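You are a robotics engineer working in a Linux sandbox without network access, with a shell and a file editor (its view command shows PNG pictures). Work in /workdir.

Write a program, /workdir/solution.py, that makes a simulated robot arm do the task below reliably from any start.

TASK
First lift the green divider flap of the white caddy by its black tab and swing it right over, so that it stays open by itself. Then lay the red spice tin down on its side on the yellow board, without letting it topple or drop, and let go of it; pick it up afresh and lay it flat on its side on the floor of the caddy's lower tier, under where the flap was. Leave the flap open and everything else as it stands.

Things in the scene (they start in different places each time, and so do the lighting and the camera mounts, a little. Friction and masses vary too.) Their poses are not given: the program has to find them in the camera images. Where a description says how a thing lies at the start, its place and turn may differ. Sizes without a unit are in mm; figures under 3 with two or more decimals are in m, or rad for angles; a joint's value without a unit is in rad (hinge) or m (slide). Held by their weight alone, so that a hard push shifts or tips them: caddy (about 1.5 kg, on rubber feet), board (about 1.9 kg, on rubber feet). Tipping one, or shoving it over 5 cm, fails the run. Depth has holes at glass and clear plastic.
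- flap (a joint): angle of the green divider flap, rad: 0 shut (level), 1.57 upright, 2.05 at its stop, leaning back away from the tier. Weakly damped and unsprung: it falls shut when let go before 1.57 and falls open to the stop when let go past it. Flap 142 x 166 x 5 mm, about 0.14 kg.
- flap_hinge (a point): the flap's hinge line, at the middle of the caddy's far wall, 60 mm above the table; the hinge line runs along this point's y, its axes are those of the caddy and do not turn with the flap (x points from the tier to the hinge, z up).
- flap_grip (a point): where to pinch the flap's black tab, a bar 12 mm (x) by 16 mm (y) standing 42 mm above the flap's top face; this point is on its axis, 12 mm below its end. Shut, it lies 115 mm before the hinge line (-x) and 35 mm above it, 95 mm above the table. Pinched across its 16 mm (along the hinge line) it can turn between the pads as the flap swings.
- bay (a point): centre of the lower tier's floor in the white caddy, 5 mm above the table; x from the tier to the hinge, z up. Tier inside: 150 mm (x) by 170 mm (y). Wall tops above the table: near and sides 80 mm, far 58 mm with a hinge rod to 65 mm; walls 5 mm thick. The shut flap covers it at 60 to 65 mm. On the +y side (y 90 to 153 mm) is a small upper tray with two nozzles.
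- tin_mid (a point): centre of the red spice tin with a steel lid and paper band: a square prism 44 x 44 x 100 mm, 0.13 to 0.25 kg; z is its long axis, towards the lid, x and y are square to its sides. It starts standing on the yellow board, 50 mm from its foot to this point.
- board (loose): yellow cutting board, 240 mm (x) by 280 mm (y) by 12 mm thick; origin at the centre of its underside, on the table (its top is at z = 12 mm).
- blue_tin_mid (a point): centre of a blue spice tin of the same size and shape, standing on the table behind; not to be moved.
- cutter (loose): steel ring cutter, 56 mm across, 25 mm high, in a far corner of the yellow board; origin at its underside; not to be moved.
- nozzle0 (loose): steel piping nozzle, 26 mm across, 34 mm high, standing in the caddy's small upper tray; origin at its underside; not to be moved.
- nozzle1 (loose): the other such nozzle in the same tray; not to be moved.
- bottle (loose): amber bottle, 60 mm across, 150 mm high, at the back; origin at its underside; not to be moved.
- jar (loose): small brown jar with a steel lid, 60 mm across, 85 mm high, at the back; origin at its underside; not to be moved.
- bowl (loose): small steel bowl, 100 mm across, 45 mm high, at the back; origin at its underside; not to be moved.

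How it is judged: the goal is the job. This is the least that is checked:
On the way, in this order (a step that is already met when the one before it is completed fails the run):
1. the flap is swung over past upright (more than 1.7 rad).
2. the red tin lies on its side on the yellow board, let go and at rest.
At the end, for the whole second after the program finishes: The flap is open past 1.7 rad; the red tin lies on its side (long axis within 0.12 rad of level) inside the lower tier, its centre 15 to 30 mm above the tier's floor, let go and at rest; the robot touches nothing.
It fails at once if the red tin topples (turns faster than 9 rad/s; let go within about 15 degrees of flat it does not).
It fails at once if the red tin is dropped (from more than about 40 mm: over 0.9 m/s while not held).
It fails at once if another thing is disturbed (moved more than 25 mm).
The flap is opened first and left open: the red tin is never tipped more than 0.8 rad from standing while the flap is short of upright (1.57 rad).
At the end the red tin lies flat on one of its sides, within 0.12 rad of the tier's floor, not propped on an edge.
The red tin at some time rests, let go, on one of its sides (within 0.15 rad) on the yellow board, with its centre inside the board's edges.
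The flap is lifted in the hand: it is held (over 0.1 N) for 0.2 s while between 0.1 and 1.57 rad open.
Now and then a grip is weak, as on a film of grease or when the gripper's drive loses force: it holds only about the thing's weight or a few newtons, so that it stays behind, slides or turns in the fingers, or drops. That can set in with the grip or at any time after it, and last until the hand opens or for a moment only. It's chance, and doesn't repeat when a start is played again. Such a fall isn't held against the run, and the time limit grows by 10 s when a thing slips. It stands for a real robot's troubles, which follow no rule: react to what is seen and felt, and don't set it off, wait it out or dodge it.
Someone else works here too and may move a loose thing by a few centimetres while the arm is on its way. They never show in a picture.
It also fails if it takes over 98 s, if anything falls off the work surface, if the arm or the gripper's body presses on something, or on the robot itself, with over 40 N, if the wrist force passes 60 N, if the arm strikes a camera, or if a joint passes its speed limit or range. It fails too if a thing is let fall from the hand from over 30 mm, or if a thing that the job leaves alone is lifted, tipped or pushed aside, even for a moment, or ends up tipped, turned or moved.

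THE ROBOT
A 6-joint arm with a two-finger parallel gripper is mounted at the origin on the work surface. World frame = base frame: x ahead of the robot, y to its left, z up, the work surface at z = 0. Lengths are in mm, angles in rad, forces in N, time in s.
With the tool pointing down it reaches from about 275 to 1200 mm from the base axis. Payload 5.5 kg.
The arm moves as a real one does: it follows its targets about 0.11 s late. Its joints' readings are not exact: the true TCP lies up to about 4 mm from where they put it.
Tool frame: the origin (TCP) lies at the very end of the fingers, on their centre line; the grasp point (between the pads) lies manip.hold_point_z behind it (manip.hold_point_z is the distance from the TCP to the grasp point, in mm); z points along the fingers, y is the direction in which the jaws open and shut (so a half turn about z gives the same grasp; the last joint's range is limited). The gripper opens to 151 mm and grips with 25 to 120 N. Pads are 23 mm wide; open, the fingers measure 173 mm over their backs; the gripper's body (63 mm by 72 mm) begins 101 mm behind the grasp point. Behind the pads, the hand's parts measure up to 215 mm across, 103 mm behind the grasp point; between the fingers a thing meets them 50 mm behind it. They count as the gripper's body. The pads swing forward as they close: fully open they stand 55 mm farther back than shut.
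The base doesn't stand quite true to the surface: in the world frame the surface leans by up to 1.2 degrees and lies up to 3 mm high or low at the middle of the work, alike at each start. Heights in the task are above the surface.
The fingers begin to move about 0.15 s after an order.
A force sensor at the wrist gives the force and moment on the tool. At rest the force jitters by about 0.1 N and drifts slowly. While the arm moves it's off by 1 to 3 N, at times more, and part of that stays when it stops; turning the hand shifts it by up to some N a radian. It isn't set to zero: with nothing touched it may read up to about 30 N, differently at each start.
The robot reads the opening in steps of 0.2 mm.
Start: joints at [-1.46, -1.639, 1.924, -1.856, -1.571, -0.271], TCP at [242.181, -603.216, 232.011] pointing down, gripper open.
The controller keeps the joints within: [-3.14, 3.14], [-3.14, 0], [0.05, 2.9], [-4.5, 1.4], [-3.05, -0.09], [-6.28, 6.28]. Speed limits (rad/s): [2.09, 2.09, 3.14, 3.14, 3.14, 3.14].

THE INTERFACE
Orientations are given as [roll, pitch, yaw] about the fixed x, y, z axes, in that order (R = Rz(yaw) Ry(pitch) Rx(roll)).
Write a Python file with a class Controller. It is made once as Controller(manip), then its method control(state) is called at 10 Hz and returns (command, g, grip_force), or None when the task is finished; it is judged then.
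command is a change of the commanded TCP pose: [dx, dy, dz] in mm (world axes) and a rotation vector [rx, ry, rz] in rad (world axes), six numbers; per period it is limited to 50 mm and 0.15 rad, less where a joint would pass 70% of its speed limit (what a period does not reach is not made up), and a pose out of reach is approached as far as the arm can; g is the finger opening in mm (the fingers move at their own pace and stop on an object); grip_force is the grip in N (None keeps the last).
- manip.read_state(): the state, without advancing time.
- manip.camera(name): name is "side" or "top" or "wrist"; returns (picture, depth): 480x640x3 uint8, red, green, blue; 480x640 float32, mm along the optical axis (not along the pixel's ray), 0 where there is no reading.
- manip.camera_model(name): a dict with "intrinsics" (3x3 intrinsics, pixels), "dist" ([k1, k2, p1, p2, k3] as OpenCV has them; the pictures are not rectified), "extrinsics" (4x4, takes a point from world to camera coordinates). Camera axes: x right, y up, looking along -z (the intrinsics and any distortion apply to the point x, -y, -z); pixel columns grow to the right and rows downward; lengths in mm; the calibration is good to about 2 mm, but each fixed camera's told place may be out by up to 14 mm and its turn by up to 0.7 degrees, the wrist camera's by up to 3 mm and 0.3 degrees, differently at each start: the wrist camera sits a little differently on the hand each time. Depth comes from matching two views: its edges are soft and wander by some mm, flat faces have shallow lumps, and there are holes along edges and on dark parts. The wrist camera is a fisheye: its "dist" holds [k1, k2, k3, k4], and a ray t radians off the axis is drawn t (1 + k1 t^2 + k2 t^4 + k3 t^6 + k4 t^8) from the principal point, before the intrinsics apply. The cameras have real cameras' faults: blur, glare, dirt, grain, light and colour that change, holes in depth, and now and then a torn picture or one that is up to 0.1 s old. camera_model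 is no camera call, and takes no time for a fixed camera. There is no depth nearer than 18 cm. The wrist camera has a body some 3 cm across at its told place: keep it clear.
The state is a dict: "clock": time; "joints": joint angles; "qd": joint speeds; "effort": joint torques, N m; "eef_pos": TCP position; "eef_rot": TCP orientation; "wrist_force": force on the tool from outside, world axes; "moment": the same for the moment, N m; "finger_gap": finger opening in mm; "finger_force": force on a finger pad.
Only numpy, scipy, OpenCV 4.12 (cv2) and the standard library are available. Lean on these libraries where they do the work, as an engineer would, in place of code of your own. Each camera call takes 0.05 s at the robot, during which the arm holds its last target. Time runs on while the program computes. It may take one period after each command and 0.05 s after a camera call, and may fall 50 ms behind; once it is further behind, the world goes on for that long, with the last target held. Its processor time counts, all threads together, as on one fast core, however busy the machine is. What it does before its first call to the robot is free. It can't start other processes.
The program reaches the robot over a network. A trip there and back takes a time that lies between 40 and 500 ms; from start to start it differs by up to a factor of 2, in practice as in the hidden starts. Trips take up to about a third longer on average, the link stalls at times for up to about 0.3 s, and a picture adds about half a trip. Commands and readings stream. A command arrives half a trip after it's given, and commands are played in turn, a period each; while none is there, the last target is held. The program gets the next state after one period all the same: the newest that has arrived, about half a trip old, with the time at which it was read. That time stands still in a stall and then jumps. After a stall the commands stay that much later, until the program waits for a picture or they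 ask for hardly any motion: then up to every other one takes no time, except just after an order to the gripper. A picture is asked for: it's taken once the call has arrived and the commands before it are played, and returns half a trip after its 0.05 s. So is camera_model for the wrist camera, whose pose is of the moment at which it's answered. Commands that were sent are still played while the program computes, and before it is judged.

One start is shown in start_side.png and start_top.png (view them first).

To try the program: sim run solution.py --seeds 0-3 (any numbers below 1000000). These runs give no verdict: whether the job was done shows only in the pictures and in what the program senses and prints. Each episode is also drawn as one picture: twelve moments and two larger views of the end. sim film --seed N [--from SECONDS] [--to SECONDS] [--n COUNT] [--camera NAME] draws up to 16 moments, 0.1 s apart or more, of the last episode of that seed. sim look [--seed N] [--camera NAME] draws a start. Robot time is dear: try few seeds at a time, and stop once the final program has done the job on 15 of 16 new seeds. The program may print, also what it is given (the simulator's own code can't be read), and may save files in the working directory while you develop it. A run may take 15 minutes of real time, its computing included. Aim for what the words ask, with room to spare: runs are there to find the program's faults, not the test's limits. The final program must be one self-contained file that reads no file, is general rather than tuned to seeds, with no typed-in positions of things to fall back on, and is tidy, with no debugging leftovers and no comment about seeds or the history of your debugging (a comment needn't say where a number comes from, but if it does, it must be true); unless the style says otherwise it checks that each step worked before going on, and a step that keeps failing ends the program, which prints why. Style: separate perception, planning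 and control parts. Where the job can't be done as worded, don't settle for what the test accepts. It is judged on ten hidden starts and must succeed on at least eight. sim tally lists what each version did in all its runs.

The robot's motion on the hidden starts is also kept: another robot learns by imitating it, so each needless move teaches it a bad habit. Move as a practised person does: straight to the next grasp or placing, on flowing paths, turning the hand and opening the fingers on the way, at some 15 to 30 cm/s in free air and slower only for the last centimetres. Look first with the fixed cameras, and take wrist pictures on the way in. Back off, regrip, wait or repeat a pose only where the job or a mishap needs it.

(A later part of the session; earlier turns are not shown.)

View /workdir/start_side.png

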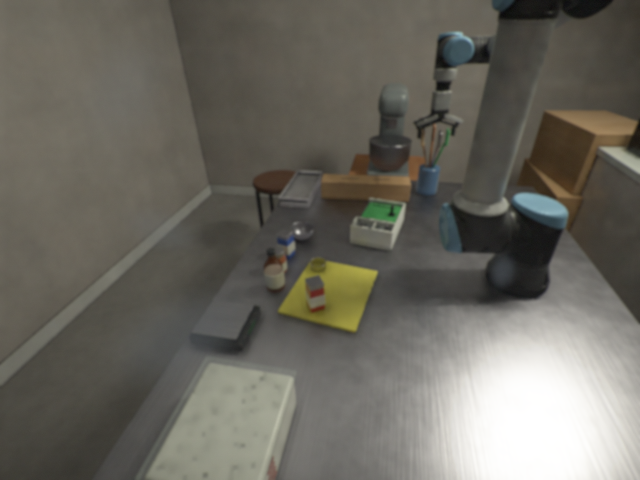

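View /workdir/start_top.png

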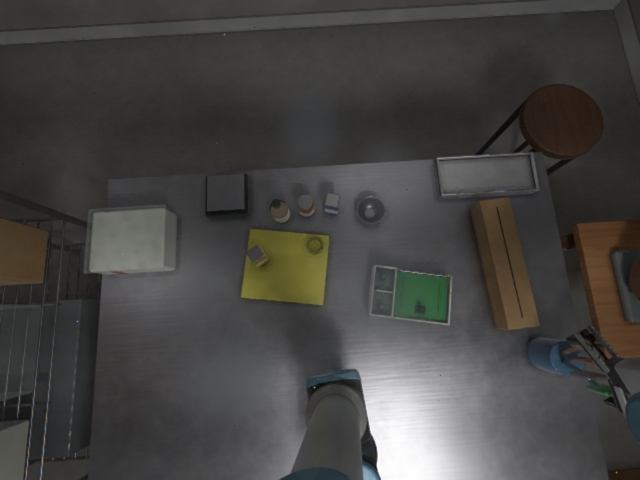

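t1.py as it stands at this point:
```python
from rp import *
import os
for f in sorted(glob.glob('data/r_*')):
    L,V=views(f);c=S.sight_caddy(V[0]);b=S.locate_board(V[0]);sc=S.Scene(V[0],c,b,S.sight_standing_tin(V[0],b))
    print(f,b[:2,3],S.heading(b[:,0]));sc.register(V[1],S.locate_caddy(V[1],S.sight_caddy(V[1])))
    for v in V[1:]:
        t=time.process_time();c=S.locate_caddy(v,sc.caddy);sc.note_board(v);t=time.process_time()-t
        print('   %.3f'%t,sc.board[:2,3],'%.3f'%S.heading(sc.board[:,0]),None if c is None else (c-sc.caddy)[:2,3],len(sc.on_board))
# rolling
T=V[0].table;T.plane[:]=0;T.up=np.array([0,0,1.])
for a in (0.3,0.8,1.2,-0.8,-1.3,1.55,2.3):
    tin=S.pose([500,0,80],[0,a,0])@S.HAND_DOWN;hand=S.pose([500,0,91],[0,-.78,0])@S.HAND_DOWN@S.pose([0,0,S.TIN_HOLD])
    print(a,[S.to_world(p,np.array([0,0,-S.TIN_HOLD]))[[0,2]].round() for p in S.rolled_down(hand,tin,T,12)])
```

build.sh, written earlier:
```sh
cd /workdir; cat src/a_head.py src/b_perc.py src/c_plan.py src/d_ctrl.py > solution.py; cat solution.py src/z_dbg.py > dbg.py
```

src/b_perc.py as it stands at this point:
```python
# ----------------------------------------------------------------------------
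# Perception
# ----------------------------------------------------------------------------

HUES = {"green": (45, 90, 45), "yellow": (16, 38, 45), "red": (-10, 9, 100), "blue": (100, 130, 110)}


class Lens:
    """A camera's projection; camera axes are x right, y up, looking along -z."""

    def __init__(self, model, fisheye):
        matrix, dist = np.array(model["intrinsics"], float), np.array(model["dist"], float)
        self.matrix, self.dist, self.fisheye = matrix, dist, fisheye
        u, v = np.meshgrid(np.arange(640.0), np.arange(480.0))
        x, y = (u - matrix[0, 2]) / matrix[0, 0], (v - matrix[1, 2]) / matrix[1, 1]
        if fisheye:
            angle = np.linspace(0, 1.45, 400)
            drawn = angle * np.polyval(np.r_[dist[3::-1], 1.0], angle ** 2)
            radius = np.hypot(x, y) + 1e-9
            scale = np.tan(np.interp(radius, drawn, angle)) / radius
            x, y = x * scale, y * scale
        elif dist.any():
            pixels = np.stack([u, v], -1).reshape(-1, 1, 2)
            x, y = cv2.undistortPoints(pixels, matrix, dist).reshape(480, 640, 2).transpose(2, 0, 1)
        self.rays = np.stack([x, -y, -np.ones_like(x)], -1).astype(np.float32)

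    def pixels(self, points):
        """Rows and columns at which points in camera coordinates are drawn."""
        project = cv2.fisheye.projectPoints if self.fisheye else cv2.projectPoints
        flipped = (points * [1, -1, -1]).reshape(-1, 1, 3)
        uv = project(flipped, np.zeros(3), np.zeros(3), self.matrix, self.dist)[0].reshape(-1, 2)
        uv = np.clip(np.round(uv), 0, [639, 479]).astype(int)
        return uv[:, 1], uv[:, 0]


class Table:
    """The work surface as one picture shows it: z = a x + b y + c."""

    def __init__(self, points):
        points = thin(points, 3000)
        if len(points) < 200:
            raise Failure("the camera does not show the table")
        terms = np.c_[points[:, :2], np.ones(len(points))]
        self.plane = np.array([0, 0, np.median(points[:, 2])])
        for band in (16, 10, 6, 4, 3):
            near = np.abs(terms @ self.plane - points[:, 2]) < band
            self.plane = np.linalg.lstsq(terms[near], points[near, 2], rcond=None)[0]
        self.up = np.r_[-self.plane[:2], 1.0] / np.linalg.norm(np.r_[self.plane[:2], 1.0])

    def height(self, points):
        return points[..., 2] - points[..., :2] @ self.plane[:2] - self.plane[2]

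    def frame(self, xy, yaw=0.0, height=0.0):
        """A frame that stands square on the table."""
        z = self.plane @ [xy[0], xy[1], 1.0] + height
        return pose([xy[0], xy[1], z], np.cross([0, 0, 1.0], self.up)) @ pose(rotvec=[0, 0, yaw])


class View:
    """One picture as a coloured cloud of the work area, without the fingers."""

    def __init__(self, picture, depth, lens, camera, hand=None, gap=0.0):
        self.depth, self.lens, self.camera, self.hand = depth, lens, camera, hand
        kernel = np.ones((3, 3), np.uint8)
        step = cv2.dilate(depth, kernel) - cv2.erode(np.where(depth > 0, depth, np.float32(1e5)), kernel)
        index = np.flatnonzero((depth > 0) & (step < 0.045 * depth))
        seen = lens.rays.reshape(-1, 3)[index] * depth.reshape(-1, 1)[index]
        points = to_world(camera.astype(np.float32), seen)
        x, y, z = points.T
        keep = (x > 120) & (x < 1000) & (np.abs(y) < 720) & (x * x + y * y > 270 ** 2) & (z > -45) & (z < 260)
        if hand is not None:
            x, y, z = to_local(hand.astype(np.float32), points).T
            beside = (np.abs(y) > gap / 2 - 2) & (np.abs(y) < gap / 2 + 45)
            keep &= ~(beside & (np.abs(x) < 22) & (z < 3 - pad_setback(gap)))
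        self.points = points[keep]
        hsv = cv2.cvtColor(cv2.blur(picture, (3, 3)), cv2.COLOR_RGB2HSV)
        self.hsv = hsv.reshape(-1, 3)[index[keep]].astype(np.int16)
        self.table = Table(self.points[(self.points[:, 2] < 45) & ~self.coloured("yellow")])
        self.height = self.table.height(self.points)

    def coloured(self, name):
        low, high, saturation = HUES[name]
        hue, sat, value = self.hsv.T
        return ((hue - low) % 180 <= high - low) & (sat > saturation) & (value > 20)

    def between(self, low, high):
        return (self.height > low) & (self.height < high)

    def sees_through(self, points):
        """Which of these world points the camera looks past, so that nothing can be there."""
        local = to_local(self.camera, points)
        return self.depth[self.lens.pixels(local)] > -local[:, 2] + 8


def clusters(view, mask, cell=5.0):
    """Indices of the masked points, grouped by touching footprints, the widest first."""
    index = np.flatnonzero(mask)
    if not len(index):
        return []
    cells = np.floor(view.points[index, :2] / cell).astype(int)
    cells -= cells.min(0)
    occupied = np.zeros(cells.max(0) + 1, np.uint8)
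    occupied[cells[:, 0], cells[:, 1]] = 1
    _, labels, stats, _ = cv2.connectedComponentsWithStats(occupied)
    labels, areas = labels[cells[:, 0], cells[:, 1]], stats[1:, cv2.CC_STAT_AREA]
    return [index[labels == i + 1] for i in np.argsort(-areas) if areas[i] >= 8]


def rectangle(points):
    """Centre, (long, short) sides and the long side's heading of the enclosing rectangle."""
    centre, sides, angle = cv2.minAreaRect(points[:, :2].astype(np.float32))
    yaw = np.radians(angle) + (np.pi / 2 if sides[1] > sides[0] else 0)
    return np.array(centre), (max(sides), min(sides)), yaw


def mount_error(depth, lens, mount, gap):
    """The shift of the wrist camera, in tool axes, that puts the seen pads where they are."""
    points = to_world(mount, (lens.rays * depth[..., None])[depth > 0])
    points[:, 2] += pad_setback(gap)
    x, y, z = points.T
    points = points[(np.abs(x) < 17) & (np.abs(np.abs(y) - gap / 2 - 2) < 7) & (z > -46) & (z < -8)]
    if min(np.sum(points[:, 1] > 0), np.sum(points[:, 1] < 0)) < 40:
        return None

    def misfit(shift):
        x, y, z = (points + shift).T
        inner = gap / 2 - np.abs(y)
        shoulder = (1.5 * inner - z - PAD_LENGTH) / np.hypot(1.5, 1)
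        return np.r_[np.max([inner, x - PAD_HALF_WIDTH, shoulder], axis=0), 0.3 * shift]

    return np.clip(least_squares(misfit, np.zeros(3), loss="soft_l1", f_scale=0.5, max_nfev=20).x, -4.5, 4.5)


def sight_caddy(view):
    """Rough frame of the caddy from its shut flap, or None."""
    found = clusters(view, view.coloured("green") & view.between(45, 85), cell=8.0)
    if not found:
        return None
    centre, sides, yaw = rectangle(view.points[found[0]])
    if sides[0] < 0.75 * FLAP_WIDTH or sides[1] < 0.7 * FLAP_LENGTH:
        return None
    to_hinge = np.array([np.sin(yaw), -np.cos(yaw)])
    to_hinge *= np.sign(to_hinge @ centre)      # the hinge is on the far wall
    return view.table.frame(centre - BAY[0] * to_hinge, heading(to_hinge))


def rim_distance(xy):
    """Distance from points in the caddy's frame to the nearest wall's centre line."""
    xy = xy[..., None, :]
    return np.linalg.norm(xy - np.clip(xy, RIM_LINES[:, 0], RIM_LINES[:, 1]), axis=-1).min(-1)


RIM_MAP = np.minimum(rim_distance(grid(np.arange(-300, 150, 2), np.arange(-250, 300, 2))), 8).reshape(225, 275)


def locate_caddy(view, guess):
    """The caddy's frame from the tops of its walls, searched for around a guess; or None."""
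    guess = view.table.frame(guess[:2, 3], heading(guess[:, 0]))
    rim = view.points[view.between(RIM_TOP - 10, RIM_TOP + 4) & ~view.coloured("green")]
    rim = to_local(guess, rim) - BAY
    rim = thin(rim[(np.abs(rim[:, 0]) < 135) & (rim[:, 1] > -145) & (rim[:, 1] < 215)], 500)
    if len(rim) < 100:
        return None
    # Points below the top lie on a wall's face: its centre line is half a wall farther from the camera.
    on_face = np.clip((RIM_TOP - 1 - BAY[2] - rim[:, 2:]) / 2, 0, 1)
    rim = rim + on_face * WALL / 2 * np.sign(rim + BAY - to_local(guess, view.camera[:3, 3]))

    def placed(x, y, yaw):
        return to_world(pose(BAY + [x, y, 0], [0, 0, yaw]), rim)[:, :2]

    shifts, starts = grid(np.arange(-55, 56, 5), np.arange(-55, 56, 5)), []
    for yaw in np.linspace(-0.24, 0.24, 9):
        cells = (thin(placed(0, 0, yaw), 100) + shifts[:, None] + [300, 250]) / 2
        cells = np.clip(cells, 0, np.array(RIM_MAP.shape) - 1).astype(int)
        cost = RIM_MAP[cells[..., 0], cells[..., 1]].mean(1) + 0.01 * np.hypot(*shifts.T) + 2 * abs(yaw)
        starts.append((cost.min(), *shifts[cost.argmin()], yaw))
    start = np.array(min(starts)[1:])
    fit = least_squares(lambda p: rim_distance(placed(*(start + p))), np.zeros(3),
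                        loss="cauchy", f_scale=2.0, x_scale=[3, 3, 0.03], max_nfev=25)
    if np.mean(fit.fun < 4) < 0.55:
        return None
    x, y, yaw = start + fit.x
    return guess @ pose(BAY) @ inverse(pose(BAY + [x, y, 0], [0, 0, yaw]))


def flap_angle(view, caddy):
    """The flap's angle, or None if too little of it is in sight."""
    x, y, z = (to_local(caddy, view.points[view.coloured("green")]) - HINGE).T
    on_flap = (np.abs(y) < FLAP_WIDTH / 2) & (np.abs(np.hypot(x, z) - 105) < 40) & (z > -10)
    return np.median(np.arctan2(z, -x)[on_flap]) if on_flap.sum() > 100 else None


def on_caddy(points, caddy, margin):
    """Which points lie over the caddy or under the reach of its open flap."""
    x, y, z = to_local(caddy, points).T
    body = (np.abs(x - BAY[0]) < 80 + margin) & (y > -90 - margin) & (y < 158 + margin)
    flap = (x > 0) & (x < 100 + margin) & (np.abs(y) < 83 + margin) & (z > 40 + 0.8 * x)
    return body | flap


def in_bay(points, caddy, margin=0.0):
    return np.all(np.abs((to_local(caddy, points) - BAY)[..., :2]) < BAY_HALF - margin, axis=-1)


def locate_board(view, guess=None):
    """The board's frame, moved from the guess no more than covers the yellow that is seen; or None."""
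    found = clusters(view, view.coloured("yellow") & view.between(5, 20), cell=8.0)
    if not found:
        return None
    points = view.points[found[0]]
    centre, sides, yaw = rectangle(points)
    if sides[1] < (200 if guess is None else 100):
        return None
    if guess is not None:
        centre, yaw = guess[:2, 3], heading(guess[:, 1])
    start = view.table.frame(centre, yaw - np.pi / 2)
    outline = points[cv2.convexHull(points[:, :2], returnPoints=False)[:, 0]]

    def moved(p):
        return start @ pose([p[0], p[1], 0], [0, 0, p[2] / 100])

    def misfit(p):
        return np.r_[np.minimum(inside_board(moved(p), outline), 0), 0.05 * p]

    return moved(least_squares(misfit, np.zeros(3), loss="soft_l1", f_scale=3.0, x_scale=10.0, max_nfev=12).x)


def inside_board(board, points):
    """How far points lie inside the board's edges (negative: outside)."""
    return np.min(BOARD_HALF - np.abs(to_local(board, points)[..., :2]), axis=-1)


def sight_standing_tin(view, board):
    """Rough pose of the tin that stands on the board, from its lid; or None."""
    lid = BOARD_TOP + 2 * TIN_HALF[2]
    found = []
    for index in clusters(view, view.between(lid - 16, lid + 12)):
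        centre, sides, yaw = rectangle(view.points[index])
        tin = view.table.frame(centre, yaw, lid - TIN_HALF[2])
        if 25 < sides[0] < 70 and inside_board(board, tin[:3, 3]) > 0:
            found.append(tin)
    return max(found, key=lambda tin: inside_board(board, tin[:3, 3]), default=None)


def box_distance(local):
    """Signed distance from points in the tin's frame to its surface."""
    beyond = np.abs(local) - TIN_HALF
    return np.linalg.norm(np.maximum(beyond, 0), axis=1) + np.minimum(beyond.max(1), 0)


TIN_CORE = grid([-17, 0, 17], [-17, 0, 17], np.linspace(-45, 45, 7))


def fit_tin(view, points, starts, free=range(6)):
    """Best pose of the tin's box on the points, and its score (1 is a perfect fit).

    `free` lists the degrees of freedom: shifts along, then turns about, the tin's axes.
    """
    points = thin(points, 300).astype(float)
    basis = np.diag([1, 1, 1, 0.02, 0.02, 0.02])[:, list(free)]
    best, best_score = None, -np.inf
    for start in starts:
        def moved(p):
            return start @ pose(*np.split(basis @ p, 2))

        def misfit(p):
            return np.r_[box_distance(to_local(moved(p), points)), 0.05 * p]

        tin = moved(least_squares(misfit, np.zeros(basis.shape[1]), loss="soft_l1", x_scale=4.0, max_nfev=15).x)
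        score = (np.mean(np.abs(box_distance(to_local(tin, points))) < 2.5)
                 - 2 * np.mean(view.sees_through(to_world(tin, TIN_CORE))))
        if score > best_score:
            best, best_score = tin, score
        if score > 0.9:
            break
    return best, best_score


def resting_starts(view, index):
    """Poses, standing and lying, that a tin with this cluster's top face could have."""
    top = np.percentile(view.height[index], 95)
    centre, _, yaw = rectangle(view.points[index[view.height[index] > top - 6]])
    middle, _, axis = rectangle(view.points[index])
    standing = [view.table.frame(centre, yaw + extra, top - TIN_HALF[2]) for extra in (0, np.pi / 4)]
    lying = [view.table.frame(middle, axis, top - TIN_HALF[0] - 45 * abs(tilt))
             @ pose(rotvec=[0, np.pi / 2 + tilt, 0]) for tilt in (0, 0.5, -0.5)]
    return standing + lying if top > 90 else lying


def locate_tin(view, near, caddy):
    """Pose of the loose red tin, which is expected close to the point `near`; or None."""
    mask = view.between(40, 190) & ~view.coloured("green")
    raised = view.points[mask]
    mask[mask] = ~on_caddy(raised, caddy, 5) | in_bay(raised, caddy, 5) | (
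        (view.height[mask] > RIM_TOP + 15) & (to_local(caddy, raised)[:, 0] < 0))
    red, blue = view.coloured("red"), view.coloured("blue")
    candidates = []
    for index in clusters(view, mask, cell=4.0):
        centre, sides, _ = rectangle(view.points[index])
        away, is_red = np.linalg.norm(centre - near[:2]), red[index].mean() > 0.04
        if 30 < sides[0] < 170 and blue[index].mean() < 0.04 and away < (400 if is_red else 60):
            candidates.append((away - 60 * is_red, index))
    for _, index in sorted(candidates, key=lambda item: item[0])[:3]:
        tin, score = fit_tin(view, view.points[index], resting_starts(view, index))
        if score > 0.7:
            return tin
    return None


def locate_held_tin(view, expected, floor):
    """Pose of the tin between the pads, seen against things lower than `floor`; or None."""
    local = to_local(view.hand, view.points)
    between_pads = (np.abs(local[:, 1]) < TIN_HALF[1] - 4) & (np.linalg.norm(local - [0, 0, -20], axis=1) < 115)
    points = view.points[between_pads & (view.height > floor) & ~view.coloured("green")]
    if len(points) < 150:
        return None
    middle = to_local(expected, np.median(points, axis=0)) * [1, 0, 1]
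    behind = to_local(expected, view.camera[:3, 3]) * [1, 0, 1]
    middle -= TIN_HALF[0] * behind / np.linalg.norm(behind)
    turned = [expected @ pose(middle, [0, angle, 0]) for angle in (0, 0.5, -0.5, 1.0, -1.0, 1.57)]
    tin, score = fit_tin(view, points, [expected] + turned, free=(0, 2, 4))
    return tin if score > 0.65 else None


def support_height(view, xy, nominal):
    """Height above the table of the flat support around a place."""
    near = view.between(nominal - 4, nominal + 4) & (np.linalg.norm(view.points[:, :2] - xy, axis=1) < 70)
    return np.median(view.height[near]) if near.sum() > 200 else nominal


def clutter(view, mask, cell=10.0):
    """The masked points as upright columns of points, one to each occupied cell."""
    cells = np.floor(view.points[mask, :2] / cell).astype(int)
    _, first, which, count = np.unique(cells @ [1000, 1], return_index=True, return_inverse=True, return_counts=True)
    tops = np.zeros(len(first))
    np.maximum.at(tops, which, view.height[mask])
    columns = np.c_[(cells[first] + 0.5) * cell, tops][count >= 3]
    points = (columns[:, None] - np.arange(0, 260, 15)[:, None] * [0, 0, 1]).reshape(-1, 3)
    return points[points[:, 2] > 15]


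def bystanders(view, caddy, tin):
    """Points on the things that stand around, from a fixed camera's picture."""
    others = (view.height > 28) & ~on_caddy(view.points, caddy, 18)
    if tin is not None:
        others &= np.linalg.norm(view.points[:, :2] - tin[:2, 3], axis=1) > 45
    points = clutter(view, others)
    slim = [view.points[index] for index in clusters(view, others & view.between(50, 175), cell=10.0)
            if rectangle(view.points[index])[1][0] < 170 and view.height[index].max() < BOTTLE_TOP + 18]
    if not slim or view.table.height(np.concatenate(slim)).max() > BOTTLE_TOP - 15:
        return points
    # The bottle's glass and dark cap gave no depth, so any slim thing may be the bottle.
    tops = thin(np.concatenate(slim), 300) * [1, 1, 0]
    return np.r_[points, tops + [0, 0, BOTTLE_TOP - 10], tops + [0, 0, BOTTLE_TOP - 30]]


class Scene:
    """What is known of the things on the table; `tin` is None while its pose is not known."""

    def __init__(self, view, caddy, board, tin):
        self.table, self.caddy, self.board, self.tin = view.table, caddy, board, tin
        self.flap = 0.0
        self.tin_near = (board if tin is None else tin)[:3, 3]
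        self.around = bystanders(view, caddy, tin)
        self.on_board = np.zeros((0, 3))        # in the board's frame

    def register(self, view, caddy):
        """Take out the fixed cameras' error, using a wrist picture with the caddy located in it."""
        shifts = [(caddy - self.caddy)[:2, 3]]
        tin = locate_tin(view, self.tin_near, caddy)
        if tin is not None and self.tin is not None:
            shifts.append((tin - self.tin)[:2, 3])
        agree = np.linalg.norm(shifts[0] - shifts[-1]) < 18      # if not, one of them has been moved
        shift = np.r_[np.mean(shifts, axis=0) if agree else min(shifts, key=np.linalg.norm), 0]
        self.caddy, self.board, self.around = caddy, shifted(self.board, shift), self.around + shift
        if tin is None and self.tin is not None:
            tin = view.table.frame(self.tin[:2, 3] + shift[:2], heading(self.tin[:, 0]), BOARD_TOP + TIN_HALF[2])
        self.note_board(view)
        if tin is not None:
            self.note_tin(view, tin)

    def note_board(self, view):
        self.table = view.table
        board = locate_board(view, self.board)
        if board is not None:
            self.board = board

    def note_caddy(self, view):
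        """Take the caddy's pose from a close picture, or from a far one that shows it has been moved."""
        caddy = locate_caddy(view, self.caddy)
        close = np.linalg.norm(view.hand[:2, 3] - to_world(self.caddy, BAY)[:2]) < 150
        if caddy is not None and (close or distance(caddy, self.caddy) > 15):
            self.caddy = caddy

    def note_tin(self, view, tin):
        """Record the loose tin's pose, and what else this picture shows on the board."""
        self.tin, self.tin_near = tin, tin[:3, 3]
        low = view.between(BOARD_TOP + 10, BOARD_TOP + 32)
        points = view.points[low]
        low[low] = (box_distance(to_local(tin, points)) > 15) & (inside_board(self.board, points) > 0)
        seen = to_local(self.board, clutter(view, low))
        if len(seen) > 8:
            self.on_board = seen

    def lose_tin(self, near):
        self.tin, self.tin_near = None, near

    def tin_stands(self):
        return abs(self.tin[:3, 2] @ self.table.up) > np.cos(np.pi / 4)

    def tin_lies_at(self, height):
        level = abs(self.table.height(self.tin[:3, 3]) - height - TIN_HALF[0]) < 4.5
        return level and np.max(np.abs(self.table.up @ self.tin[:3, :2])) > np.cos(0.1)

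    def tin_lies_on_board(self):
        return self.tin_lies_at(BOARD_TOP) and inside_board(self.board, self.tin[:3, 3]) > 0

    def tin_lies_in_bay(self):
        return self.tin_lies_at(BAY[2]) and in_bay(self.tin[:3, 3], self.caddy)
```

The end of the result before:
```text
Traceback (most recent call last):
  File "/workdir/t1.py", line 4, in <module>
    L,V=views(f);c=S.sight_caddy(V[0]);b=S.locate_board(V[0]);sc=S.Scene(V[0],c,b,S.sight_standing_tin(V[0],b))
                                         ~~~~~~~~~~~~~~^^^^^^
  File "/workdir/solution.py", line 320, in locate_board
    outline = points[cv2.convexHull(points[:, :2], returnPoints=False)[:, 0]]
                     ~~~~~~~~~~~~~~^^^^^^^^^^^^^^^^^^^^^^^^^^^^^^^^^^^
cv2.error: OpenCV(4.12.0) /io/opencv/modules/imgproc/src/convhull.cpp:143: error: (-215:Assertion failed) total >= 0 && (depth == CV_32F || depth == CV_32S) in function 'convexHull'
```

```bash
cd /workdir; sed -i 's/cv2.convexHull(points\[:, :2\], return/cv2.convexHull(points[:, :2].astype(np.float32), return/' src/b_perc.py; sh build.sh; OMP_NUM_THREADS=1 python3 t1.py
```

```text
data/r_1799220470_4193.pkl [ 554.388 -208.686] 0.08339906850831381
   0.027 [ 546.857 -214.699] 0.096 [0.005 0.005] 34
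   0.029 [ 547.069 -215.074] 0.093 [-1.554 -2.66 ] 34
   0.029 [ 547.375 -213.766] 0.103 [-4.056 -1.403] 34
   0.030 [ 544.793 -214.49 ] 0.092 [-3.106 -2.285] 34
   0.025 [ 546.992 -214.71 ] 0.090 [-0.975 -0.293] 34
   0.028 [ 545.684 -216.678] 0.096 [-0.36  -0.523] 34
data/r_1799220537_5257.pkl [565.156 205.12 ] -0.13281039438136014
   0.026 [559.593 214.272] -0.136 [ 0. -0.] 38
   0.011 [565.6   210.177] -0.137 None 38
   0.029 [565.413 209.349] -0.142 [ 2.981 -0.398] 38
   0.014 [562.886 211.338] -0.126 None 38
   0.030 [560.307 214.745] -0.143 [-0.988 -0.465] 38
   0.028 [560.493 213.83 ] -0.133 [-0.096  0.225] 38
data/r_1799220538_5252.pkl [562.553 310.966] 0.13461629202544592
   0.027 [552.698 289.813] 0.149 [-0.306 -0.239] 42
   0.031 [557.938 285.857] 0.139 [ 2.872 -0.729] 42
   0.036 [565.66  272.973] 0.049 [ 0.896 -1.409] 42
   0.036 [555.389 284.053] 0.132 [ 2.323 -0.666] 42
   0.029 [551.561 287.773] 0.139 [-1.113 -0.791] 42
   0.029 [551.901 287.715] 0.131 [-0.742 -0.436] 42
data/r_1799220540_5261.pkl [ 441.343 -147.053] -0.15121299378655176
   0.026 [ 452.253 -154.294] -0.124 [0.001 0.003] 38
   0.034 [ 452.324 -153.711] -0.121 [-2.694 -1.397] 38
   0.034 [ 452.316 -151.461] -0.122 [-2.568  0.11 ] 38
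   0.033 [ 448.628 -151.87 ] -0.135 [-3.345 -1.063] 38
   0.031 [ 452.554 -153.199] -0.123 [-1.166 -0.174] 38
   0.028 [ 451.554 -154.714] -0.129 [-0.204 -0.322] 38
data/r_1799220541_5254.pkl [520.676 -81.953] -0.188335688254204
   0.027 [502.268 -89.977] -0.177 [0. 0.] 44
   0.032 [504.311 -86.518] -0.176 [-1.875 -0.337] 44
   0.031 [505.654 -88.013] -0.170 [0.429 1.004] 44
   0.014 [503.265 -86.849] -0.181 None 44
   0.032 [501.89  -89.379] -0.178 [-1.493 -0.007] 44
   0.028 [502.429 -89.439] -0.180 [-0.477  0.18 ] 44
data/r_1799220568_6700.pkl [581.913 192.185] -0.1908973858461482
   0.026 [580.306 192.428] -0.171 [0.001 0.002] 48
   0.032 [580.402 186.334] -0.166 [ 2.577 -0.575] 48
   0.031 [581.71  189.491] -0.195 [ 0.651 -0.206] 48
   0.035 [580.109 190.195] -0.190 [ 1.504 -0.12 ] 48
   0.030 [579.359 190.912] -0.182 [-0.463 -1.075] 48
   0.026 [579.415 191.022] -0.184 [-0.19  -0.384] 48
0.3 [array([500.,  77.]), array([496.,  77.]), array([492.,  76.]), array([488.,  75.]), array([485.,  74.]), array([481.,  73.])]
0.8 [array([500.,  74.]), array([509.,  70.]), array([518.,  64.]), array([525.,  58.]), array([532.,  50.]), array([537.,  42.])]
1.2 [array([500.,  62.]), array([504.,  59.]), array([507.,  55.]), array([510.,  52.]), array([513.,  48.]), array([515.,  44.])]
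-0.8 [array([500.,  74.]), array([491.,  70.]), array([482.,  64.]), array([475.,  58.]), array([468.,  50.]), array([463.,  42.])]
-1.3 [array([500.,  58.]), array([498.,  55.]), array([495.,  53.]), array([493.,  50.]), array([491.,  47.]), array([489.,  45.])]
1.55 [array([500.,  46.]), array([500.,  46.]), array([500.,  46.]), array([500.,  45.]), array([501.,  45.]), array([501.,  45.])]
2.3 [array([500.,  73.]), array([491.,  69.]), array([483.,  64.]), array([476.,  57.]), array([470.,  50.]), array([465.,  42.])]
```

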